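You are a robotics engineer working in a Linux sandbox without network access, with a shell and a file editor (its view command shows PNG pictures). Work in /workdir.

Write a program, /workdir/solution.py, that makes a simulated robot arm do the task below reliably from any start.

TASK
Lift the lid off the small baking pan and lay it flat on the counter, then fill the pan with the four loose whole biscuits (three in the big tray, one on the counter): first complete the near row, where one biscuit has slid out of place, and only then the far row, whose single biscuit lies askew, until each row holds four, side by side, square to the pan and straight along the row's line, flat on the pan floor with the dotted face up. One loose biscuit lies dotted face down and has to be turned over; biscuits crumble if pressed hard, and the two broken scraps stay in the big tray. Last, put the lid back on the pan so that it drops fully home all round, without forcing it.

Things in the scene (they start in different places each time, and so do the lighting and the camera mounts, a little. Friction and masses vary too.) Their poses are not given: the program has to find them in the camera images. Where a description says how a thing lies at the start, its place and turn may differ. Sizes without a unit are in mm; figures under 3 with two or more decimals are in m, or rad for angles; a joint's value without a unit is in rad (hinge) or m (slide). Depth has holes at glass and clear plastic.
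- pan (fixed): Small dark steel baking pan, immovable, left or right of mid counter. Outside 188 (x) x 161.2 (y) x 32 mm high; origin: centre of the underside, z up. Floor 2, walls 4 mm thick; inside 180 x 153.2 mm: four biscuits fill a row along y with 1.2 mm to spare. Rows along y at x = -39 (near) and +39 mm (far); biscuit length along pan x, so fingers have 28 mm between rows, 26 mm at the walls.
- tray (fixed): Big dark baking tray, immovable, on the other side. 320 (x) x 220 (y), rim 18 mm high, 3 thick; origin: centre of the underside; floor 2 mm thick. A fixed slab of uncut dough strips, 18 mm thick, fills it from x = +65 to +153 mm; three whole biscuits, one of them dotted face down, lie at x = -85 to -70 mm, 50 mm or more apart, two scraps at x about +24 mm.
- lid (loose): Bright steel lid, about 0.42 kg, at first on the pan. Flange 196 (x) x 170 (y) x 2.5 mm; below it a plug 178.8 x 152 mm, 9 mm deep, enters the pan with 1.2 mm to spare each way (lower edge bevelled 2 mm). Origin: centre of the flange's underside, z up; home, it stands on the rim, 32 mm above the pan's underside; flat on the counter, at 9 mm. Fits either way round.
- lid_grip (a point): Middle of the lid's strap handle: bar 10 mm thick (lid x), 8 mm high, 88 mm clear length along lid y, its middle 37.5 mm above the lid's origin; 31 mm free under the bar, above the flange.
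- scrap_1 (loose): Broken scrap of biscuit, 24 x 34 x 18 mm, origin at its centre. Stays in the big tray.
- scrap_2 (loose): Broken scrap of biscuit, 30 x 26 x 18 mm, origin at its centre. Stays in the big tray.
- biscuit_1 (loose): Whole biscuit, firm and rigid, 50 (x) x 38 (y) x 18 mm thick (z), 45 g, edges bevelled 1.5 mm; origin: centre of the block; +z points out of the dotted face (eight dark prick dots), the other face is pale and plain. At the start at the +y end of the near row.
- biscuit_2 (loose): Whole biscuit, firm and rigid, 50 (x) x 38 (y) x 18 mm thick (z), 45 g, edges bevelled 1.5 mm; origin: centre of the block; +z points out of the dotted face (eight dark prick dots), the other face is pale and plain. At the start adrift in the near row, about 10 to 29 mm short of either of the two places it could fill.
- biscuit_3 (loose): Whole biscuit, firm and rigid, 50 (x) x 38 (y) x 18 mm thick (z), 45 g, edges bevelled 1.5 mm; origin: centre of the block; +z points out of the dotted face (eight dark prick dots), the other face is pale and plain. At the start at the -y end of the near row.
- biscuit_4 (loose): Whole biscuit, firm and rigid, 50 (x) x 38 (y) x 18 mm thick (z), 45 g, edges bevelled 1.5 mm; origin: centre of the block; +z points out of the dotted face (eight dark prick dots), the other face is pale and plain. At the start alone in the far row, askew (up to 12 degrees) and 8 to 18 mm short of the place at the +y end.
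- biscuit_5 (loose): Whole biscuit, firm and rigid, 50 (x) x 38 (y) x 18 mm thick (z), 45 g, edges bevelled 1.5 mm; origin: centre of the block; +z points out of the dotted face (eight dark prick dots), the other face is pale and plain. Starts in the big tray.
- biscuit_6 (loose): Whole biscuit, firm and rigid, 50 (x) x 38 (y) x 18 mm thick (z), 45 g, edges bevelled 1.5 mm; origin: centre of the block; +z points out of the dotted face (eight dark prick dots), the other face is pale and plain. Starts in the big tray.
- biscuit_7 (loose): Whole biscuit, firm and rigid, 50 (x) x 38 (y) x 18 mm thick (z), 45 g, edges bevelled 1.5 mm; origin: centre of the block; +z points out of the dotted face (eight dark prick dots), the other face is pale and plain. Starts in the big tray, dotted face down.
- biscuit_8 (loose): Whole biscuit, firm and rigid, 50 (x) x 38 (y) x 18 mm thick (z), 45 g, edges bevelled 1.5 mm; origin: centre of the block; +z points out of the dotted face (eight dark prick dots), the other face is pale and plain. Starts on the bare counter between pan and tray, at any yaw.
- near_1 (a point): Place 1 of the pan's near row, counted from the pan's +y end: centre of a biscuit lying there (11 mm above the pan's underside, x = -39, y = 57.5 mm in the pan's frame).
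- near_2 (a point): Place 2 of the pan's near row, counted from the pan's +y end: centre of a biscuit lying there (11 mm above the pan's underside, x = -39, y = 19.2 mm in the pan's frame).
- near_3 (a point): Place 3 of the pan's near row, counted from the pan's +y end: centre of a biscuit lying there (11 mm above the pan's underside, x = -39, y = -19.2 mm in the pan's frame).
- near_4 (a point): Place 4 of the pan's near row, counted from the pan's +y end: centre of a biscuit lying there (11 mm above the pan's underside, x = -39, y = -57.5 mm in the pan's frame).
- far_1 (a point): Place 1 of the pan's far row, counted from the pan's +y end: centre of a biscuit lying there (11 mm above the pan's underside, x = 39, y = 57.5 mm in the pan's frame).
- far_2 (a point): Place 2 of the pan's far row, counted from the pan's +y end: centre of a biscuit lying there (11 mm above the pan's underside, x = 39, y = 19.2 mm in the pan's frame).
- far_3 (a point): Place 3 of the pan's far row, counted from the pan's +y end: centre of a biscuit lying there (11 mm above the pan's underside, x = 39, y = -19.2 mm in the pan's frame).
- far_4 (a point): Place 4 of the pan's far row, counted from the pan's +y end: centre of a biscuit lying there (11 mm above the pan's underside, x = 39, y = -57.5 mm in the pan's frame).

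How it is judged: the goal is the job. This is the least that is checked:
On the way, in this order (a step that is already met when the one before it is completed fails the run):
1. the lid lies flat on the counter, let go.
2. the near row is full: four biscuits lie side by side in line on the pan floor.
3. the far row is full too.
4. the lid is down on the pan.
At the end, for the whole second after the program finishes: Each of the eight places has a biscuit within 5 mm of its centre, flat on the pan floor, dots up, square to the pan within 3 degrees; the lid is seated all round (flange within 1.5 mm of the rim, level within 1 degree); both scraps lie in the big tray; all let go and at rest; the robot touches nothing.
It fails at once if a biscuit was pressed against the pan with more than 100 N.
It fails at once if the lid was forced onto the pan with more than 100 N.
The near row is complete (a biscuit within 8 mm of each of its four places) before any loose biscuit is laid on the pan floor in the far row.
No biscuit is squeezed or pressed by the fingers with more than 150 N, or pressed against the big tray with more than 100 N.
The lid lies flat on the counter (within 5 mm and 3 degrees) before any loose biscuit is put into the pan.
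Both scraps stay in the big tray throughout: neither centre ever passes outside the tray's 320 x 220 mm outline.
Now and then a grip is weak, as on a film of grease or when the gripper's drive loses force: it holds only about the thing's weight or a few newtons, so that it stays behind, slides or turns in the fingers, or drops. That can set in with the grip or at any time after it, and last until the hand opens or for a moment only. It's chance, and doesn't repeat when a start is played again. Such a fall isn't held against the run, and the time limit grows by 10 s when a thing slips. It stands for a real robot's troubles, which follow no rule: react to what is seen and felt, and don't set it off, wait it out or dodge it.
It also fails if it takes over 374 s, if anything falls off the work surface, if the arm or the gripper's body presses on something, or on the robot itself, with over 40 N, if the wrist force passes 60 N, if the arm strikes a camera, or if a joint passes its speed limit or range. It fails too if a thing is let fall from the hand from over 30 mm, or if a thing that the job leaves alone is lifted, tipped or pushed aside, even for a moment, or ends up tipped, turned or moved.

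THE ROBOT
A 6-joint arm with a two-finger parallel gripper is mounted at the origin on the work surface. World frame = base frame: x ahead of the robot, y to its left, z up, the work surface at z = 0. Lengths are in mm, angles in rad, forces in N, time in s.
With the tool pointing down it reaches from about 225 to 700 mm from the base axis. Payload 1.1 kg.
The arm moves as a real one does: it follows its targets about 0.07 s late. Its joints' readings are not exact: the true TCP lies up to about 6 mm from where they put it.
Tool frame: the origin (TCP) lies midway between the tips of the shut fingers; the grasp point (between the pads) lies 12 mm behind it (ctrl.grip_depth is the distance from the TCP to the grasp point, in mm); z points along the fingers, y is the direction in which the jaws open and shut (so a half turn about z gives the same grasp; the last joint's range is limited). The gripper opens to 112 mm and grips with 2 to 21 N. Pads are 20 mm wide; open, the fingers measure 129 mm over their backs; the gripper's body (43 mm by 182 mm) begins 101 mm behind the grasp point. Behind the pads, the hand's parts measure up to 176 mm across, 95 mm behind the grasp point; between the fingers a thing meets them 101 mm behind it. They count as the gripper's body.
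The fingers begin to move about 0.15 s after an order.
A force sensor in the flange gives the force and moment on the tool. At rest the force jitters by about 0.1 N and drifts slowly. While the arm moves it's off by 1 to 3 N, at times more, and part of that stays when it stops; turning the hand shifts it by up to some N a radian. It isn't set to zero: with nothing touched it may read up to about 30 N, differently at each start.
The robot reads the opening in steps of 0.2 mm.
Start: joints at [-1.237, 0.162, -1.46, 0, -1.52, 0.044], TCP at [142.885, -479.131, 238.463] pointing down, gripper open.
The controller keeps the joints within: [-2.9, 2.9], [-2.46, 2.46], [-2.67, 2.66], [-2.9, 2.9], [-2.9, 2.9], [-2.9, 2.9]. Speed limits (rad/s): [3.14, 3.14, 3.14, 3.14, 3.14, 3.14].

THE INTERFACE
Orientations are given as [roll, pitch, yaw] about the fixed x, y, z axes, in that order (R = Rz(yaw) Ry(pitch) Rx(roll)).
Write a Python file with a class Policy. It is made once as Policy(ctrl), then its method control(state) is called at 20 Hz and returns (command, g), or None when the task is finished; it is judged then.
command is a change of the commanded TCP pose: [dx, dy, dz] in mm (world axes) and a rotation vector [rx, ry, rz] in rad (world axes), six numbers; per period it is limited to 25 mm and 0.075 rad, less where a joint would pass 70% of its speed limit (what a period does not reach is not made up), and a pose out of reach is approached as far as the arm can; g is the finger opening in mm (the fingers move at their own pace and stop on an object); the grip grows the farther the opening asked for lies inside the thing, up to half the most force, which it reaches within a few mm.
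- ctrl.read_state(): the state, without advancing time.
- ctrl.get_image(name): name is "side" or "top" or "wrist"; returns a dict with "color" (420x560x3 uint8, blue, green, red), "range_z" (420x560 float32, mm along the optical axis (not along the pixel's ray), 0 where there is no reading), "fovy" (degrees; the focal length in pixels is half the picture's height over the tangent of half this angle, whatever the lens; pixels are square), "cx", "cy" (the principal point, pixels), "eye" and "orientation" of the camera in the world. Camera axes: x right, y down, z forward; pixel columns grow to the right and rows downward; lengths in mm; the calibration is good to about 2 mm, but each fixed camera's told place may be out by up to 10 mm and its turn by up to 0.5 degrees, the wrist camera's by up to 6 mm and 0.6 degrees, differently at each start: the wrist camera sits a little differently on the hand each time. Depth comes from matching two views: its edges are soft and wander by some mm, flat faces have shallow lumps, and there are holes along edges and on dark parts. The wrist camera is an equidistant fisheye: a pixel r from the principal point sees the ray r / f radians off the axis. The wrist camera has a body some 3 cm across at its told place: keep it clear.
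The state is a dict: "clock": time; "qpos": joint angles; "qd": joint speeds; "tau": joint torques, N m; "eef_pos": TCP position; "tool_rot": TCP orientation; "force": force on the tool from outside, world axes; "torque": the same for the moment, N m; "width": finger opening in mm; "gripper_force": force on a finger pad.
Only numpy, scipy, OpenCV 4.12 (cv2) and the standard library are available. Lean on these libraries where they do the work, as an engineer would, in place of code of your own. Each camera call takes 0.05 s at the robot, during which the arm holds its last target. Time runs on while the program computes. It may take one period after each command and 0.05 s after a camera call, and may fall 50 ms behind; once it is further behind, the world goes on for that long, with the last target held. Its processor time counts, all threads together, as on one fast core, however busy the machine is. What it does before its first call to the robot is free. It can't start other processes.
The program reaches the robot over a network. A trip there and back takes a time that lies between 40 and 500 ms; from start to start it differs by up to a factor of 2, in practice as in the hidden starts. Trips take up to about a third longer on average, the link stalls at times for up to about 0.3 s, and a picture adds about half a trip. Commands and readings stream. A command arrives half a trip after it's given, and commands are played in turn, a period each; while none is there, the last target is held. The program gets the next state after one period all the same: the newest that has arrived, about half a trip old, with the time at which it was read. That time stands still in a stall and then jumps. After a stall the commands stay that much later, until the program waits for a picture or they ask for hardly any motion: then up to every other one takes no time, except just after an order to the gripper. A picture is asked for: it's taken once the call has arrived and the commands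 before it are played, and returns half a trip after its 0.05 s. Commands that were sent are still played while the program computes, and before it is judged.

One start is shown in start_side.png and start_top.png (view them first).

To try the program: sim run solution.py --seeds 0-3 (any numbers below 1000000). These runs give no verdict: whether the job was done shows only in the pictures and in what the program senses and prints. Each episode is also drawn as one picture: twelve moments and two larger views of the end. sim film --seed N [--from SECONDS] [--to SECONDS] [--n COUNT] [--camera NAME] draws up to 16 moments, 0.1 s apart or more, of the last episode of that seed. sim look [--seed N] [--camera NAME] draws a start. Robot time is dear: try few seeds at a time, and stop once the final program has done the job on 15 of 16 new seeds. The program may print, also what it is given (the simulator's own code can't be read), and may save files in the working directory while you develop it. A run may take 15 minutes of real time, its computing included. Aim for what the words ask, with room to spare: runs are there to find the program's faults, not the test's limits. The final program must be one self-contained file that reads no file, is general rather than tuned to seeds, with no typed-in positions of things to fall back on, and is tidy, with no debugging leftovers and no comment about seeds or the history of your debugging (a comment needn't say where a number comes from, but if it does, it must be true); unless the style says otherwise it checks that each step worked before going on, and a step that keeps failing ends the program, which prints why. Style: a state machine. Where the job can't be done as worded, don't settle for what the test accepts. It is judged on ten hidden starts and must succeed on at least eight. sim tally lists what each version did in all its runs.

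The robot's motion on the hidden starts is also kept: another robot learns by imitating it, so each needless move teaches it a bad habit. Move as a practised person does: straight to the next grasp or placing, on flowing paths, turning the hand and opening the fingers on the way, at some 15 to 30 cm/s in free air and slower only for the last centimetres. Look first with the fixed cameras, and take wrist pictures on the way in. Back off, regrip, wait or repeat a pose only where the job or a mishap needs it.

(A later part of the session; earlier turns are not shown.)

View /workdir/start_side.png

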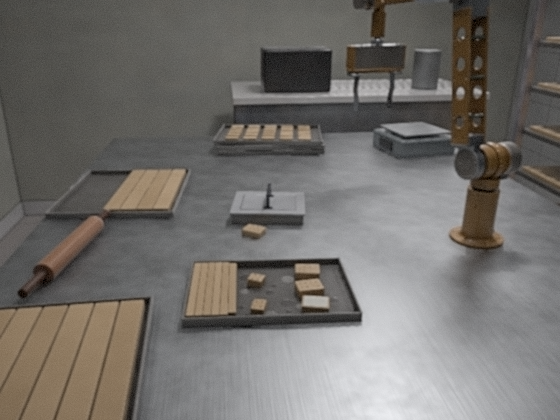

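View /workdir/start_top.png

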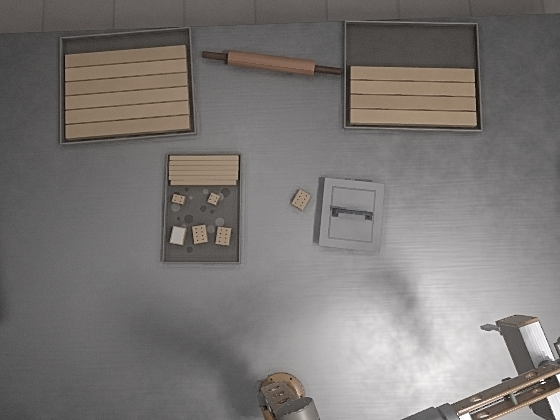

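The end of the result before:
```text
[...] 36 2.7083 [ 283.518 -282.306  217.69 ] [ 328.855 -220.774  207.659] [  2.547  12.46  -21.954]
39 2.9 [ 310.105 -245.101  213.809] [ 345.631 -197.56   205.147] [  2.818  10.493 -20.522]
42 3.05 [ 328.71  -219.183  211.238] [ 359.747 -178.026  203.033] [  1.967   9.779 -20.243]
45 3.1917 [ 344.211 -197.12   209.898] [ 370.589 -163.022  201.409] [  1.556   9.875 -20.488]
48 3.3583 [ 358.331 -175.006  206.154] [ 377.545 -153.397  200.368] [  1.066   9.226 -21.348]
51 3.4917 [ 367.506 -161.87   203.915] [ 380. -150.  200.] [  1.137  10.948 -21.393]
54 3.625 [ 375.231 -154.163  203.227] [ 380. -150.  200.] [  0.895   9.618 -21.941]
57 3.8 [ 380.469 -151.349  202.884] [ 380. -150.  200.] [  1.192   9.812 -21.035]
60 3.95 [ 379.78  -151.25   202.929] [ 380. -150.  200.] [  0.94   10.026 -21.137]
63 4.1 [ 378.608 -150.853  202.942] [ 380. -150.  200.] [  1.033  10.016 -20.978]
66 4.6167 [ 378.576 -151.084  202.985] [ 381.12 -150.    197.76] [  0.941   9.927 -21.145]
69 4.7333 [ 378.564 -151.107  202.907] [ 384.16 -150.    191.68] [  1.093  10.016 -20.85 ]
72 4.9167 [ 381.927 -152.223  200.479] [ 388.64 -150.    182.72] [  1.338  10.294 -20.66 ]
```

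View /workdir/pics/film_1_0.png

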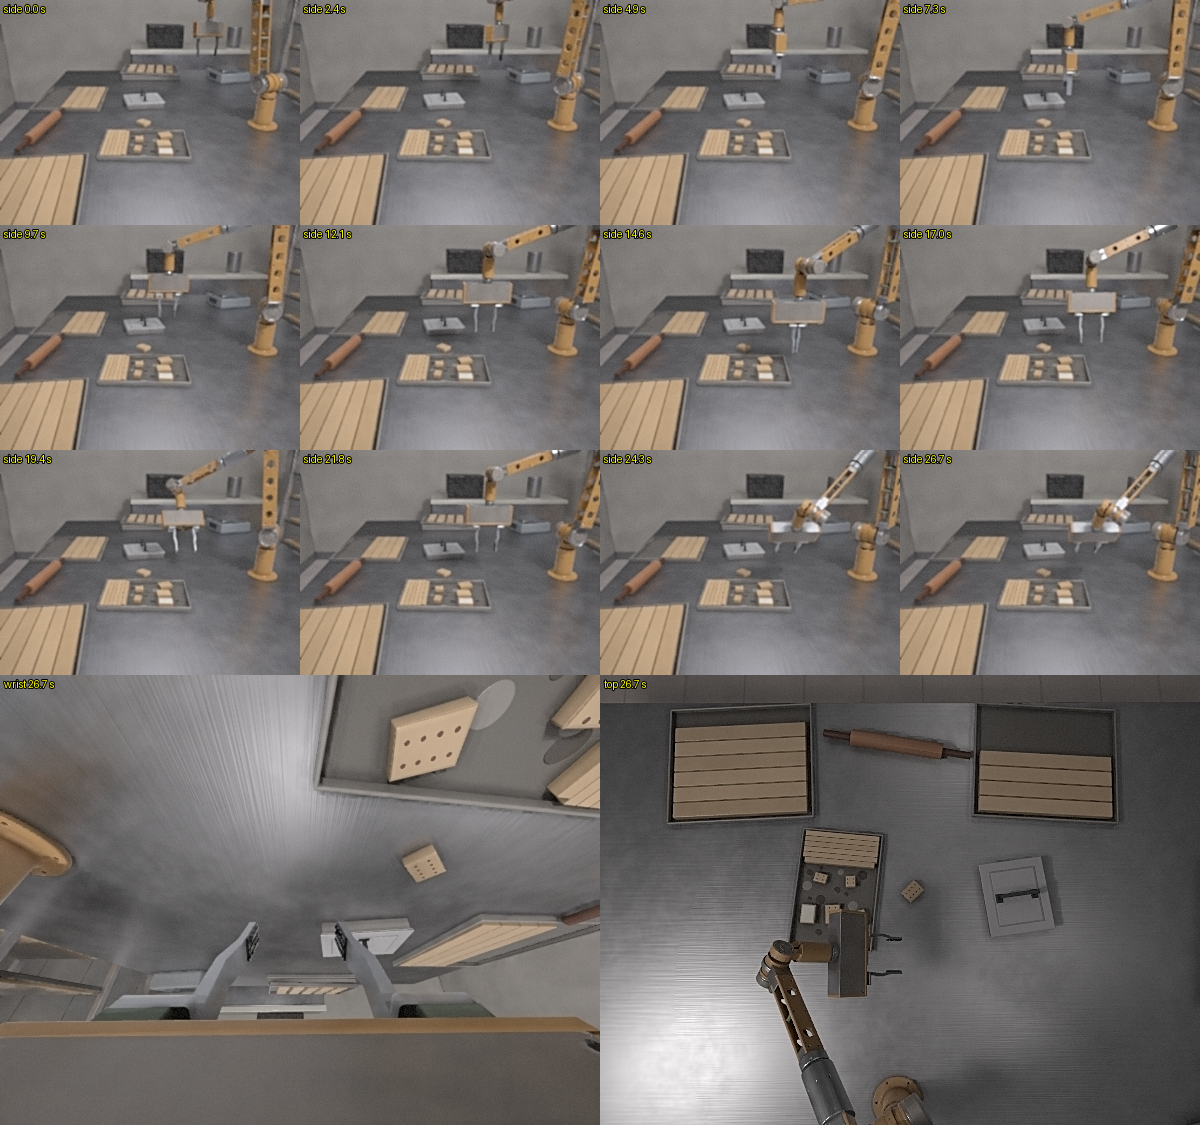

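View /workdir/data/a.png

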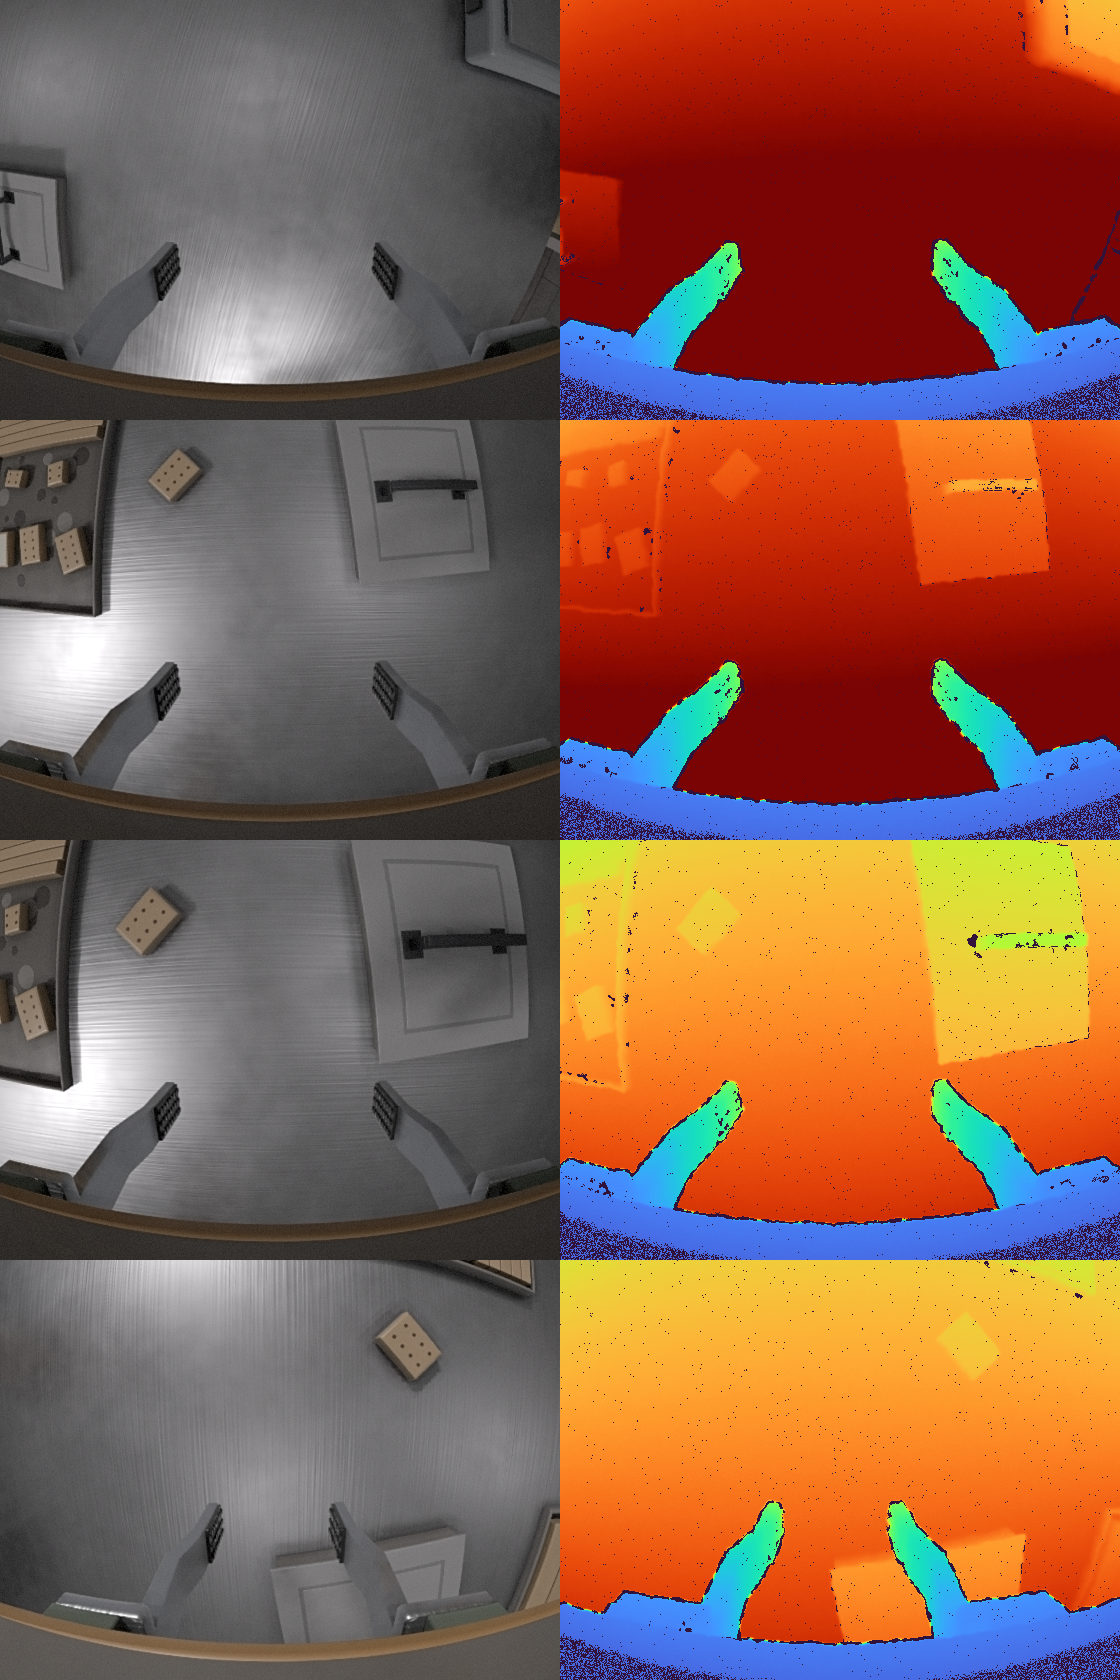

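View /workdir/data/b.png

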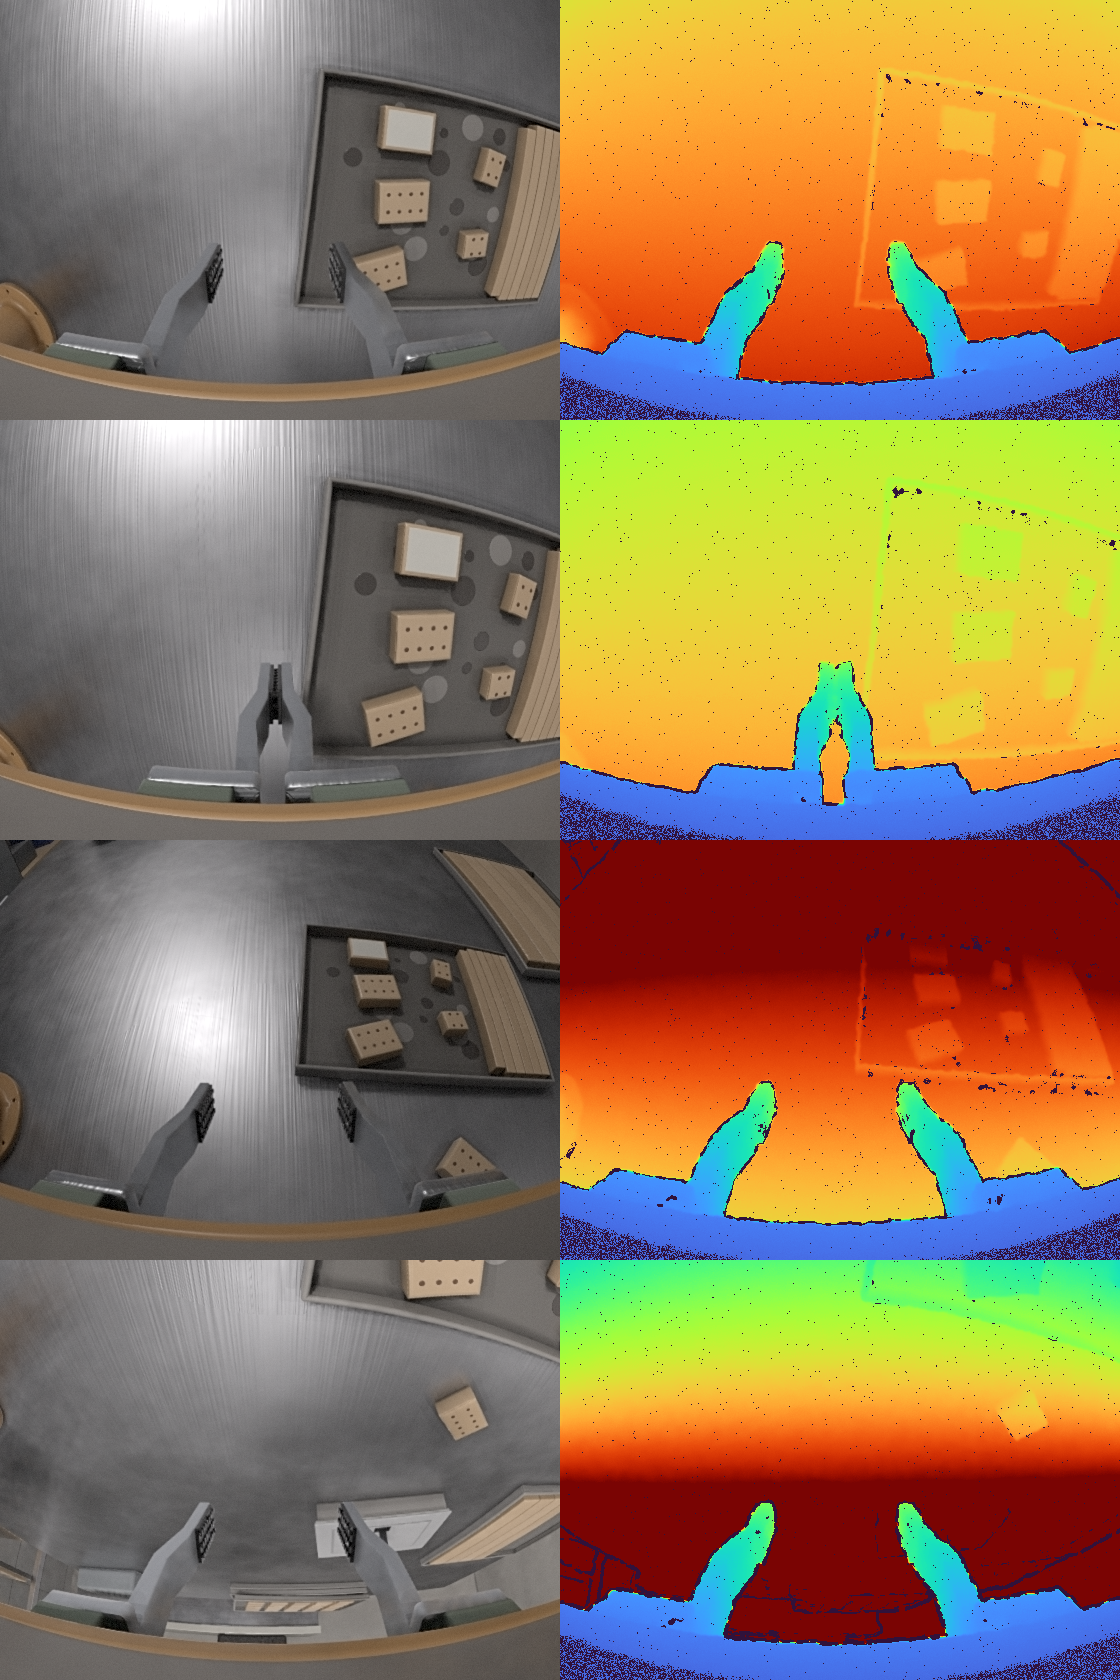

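```bash
cd /workdir; cat > dev/v1.py <<'E'
import pickle,numpy as np,cv2
from scipy.spatial.transform import Rotation as Ro
from scipy.optimize import least_squares
np.set_printoptions(precision=3,suppress=True,linewidth=180)
log,ims=pickle.load(open('data/p0.pkl','rb'))
off=np.array([142.885,-479.131,238.463])-log[0][1]
for n,im,st,k in ims:
    if n=='wrist':
        s,p,r,w=log[min(k,len(log)-1)]
        R=Ro.from_euler('xyz',st['tool_rot'])
        print(k,st['eef_pos']-p-off,np.degrees((R*Ro.from_rotvec(r).inv()).as_rotvec()),st['force'],R.inv().apply(st['force']),R.inv().apply(st['torque']))
def fk(q,a):
    T=np.eye(4)
    def tr(x,y,z): M=np.eye(4);M[:3,3]=x,y,z;return M
    def ro(ax,t): M=np.eye(4);M[:3,:3]=Ro.from_euler(ax,t).as_matrix();return M
    return tr(0,0,a[0])@ro('z',q[0])@tr(a[1],a[2],0)@ro('y',q[1])@tr(a[3],0,a[4])@ro('y',-q[2])@tr(a[5],0,a[6])@ro('z',q[3])@ro('y',-q[4])@tr(a[7],a[8],0)@ro('z',q[5])@tr(0,0,a[9])
L=log[::5]
r=least_squares(lambda a:np.concatenate([fk(s['qpos'],a)[:3,3]-s['eef_pos'] for s,*_ in L]),np.ones(10)*100)
print(r.x,np.abs(r.fun).max())
for s,*_ in L[::15]: print(fk(s['qpos'],r.x)[:3,:3].T.dot(Ro.from_euler('xyz',s['tool_rot']).as_matrix()).ravel())
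def cloud(n,im):
    f=210/np.tan(np.radians(im['fovy'])/2); v,u=np.mgrid[:420,:560]
    x=(u-im['cx'])/f;y=(v-im['cy'])/f
    if n=='wrist':
        r=np.hypot(x,y)+1e-9;k=np.tan(r)/r;x=x*k;y=y*k
    P=np.dstack([x,y,np.ones_like(x)])*im['range_z'][...,None]
    return P@Ro.from_euler('xyz',im['orientation']).as_matrix().T+im['eye']
O=[]
for n,im,st,k in ims:
    P=cloud(n,im); m=(im['range_z']>0)&(abs(P[...,2])<14)&(P[...,0]<750)&(abs(P[...,1])<500)
    Q=P[m]
    for t in(10,5,3,2):
        c=np.linalg.lstsq(np.c_[Q[:,:2]-Q[:,:2].mean(0),np.ones(len(Q))],Q[:,2],rcond=None)[0]; mu=Q[:,:2].mean(0)
        e=Q[:,2]-(Q[:,:2]-mu)@c[:2]-c[2];Q=Q[abs(e)<t*(1 if n=='wrist' else 3)]
    print(n,k,np.degrees(c[:2]),c[2],mu,e.std())
    H=P[...,2]-(P[...,:2]-mu)@c[:2]-c[2]
    if n=='wrist':O.append(cv2.applyColorMap(np.clip((H+3)/6*255,0,255).astype('u1'),cv2.COLORMAP_TURBO))
    elif k==1:O.append(cv2.applyColorMap(np.clip((H+10)/60*255,0,255).astype('u1'),cv2.COLORMAP_TURBO))
cv2.imwrite('data/a.png',np.vstack([np.hstack(O[i:i+3]) for i in (0,3,6)]))
cv2.imwrite('data/b.png',cv2.resize(np.hstack([ims[2][1]['color'][225:325,130:430],ims[9][1]['color'][225:325,230:330]]),None,fx=4,fy=4,interpolation=cv2.INTER_CUBIC))
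E
python3 dev/v1.py
```

View /workdir/data/a.png

View /workdir/data/b.png

```text
1 [ 0.333  1.476 -2.992] [-0.001 -0.    -0.   ] [  6.492  12.065 -20.682] [-9.631 -9.611 20.744] [ 0.13  -0.398 -0.112]
64 [-1.181  0.486  0.243] [-0.095 -0.006  0.043] [  1.004  10.256 -21.337] [  0.998 -10.292  21.32 ] [ 0.164 -0.021 -0.024]
106 [-0.067  0.048  0.008] [-0.15  -0.198 -0.159] [  1.256  10.16  -20.706] [  1.174 -10.215  20.684] [ 0.158 -0.027 -0.017]
158 [ 0.031 -0.64  -0.059] [ 0.209 -0.151  0.031] [  2.977   2.893 -20.856] [ 2.82   2.919 20.874] [-0.31   0.048  0.043]
210 [-1.283 -0.66   0.336] [ 0.085  0.074 -0.006] [  3.071   3.216 -20.903] [ 3.191  3.091 20.904] [-0.291  0.055  0.04 ]
250 [ 0.011  0.23  -0.131] [ 0.117 -0.155  0.008] [  3.297   3.214 -20.491] [ 3.148  3.236 20.511] [-0.291  0.065  0.039]
302 [-0.006 -0.076 -0.034] [ 0.243 -0.132 -0.1  ] [  3.315   4.848 -24.02 ] [-13.615   3.278  20.38 ] [-0.292 -0.906 -0.115]
394 [ 0.023 -0.022  0.014] [ 0.209 -0.115  0.106] [  3.317   4.266 -17.868] [15.619  3.259  9.69 ] [-0.193  0.883  0.149]
[197.33  -0.    14.53   0.   383.5   -0.   438.43   0.   -36.46 315.2 ] 7.972289495228324e-12
[-1.  0.  0. -0. -1.  0.  0.  0.  1.]
[-1. -0. -0.  0. -1.  0. -0.  0.  1.]
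[-1. -0.  0.  0. -1. -0.  0. -0.  1.]
[-1. -0.  0.  0. -1. -0.  0. -0.  1.]
[-1. -0. -0.  0. -1. -0.  0. -0.  1.]
[-1. -0. -0.  0. -1.  0. -0. -0.  1.]
top 1 [-0.037  0.106] -2.544305651462432 [321.939  10.387] 3.0321317249330373
side 1 [-0.369  0.171] -4.724048789361569 [339.786 183.141] 2.4804311893862647
wrist 1 [0.668 0.43 ] 4.9476781215638255 [ 161.024 -359.058] 0.8326092538622463
wrist 64 [-0.053  0.827] 4.4485482309898625 [ 364.834 -115.203] 0.9346884974386895
wrist 106 [-0.092  0.813] 3.8545469792334655 [ 423.669 -132.292] 0.857012911169332
wrist 158 [-0.428  0.114] 3.7053327529732316 [ 403.5   -113.709] 0.7477934839913315
side 158 [-0.364  0.138] -4.79117528782779 [339.404 182.971] 2.5484609091168386
top 158 [-0.02   0.109] -2.4868306846511308 [323.734  21.967] 3.0412077293605733
wrist 210 [-0.522  0.007] 4.16369173709229 [338.512 203.215] 1.0146303593792412
wrist 250 [-0.432 -0.097] 4.062262096538767 [342.205 207.604] 0.984718403315444
wrist 302 [-0.138  0.117] 1.364828062216254 [315.858 147.748] 0.9807906564695599
side 302 [-0.34   0.136] -4.840594697427235 [341.171 184.8  ] 2.455036686853153
top 302 [-0.026  0.104] -2.406103080820599 [329.942  33.436] 3.0591979135137644
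wrist 394 [-0.403  0.046] 5.6176592226382605 [335.283 -62.293] 0.9134784852505938
side 394 [-0.35   0.143] -4.765521124025202 [340.491 185.168] 2.533763349581172
top 394 [-0.053  0.119] -2.5034232890014847 [328.44  -17.303] 3.0238209920504397
```

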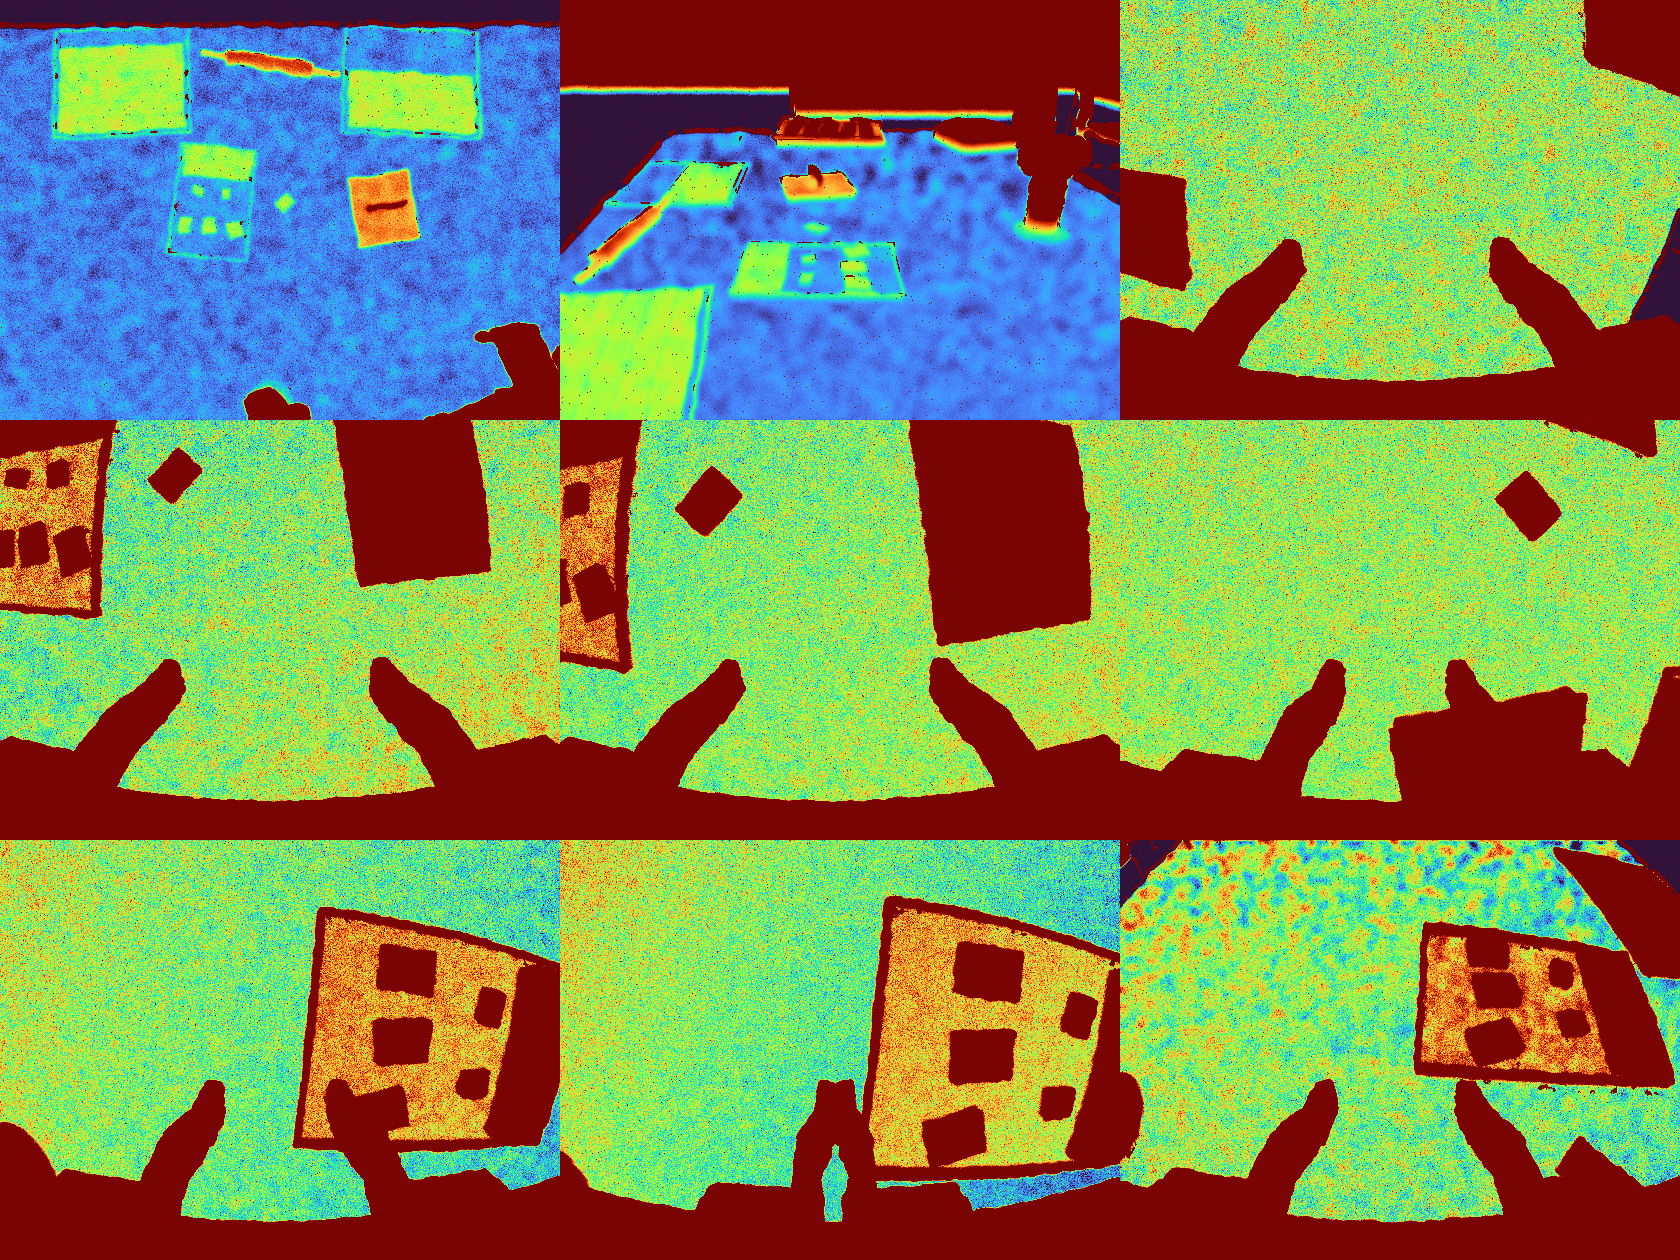

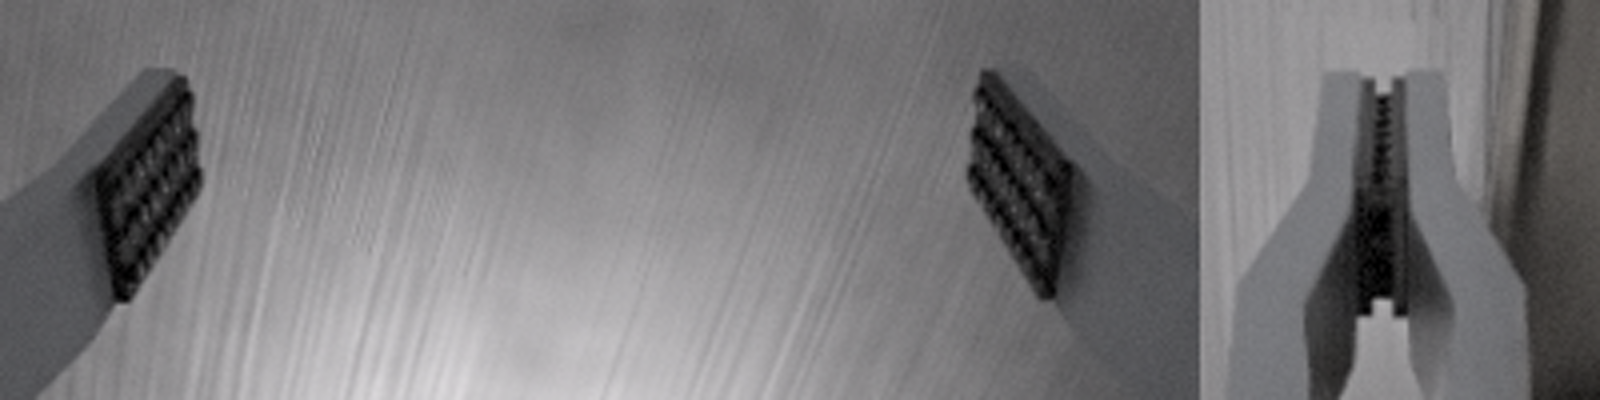

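```bash
cd /workdir; cat > dev/plot.py <<'E'
import numpy as np,cv2
def plot(fn,t,panels,W=1700,H=240,marks=()):
    out=[];t=np.array(t)
    for name,Y in panels:
        Y=np.array(Y,float).reshape(len(t),-1);im=np.full((H,W,3),255,'u1');lo,hi=Y.min(),Y.max()+1e-6
        X=lambda t_:(60+(t_-t[0])/(t[-1]-t[0])*(W-70))
        y=lambda v:H-12-(v-lo)/(hi-lo)*(H-24)
        stp=10**np.floor(np.log10((hi-lo)/2)); stp*= 5 if (hi-lo)/stp>14 else 2 if (hi-lo)/stp>8 else 1
        for v in np.arange(np.ceil(lo/stp)*stp,hi,stp):
            cv2.line(im,(60,int(y(v))),(W,int(y(v))),(220,)*3);cv2.putText(im,'%g'%round(v,4),(2,int(y(v))+4),0,.4,(0,0,0))
        for s in np.arange(np.ceil(t[0]),t[-1],1 if t[-1]-t[0]<50 else 5):
            cv2.line(im,(int(X(s)),0),(int(X(s)),H),(220,)*3);cv2.putText(im,'%d'%s,(int(X(s)),H-2),0,.4,(0,0,0))
        for k in range(Y.shape[1]):
            cv2.polylines(im,[np.c_[X(t),y(Y[:,k])].astype('i4')],False,[(0,0,255),(0,160,0),(255,0,0),(0,160,200),(200,0,200),(0,0,0)][k],1,cv2.LINE_AA)
        cv2.putText(im,name,(70,14),0,.5,(0,0,0));out.append(im)
    cv2.imwrite(fn,np.vstack(out))
E
cat > dev/v2.py <<'E'
import pickle,numpy as np,cv2
from plot import plot
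from scipy.spatial.transform import Rotation as Ro
np.set_printoptions(precision=2,suppress=True,linewidth=180)
log,ims=pickle.load(open('data/p0.pkl','rb'))
off=np.array([142.885,-479.131,238.463])-log[0][1]
t=[l[0]['clock'] for l in log]
P=np.array([l[0]['eef_pos'] for l in log]);C=np.array([l[1]+off for l in log])
E=P-np.roll(C,8,0)
plot('data/a.png',t,[('err lag8',np.clip(E,-5,5)),('pos',P),('F',[l[0]['force']-log[0][0]['force'] for l in log]),('w',[[l[0]['width'],l[3]] for l in log]),('qd',[l[0]['qd'] for l in log])])
E
python3 dev/v2.py; for s in 1 2 3 4 5 6 7 8 9; do sim look --seed $s --camera top; done; ls pics
```

View /workdir/data/a.png

```text
picture: /workdir/pics/look_1.png
picture: /workdir/pics/look_2.png
picture: /workdir/pics/look_3.png
picture: /workdir/pics/look_4.png
picture: /workdir/pics/look_5.png
picture: /workdir/pics/look_6.png
picture: /workdir/pics/look_7.png
picture: /workdir/pics/look_8.png
picture: /workdir/pics/look_9.png
film_1_0.png
look_1.png
look_2.png
look_3.png
look_4.png
look_5.png
look_6.png
look_7.png
look_8.png
look_9.png
```

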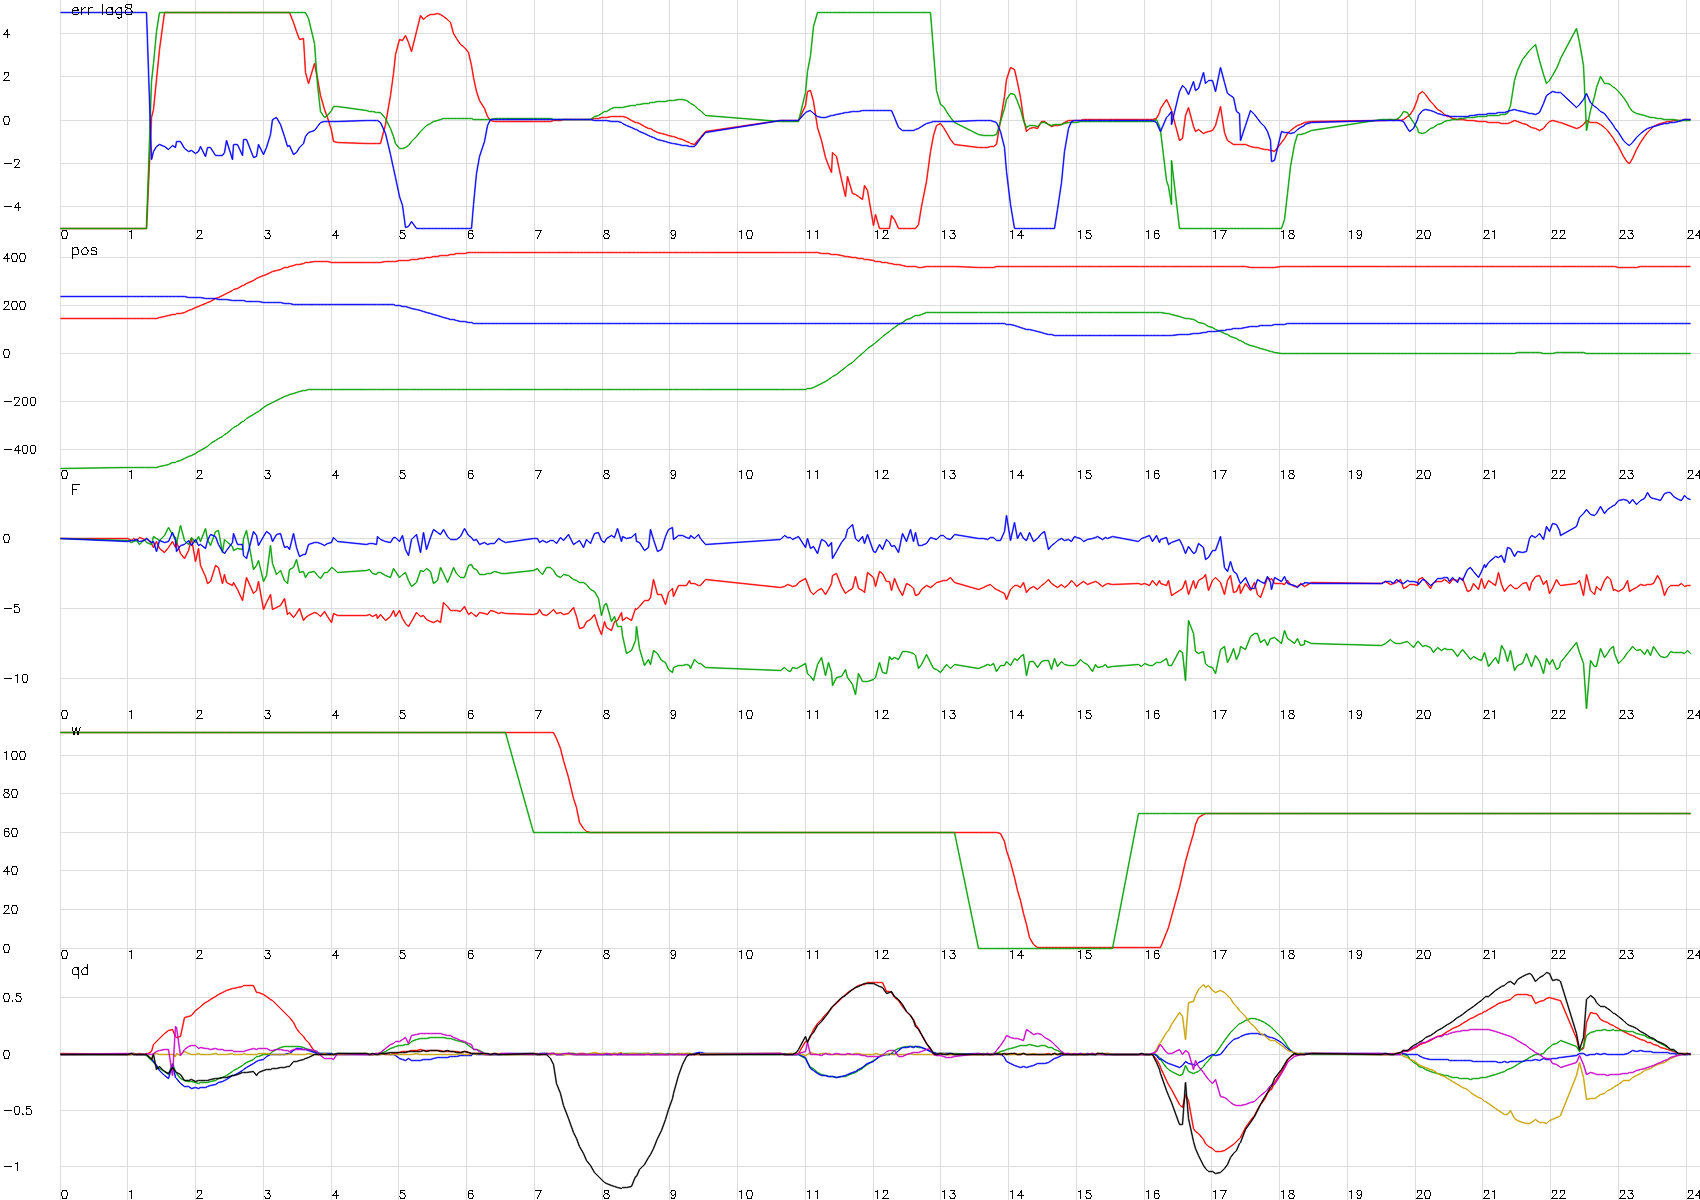

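```bash
cd /workdir; python3 -c "
import cv2,numpy as np
I=[cv2.imread(f'pics/look_{i}.png') for i in range(1,10)];print(I[0].shape)
I=[cv2.resize(i,(640,480)) for i in I]
cv2.imwrite('data/a.png',np.vstack([np.hstack(I[i:i+3]) for i in (0,3,6)]))"
```

View /workdir/data/a.png

```text
(420, 560, 3)
```

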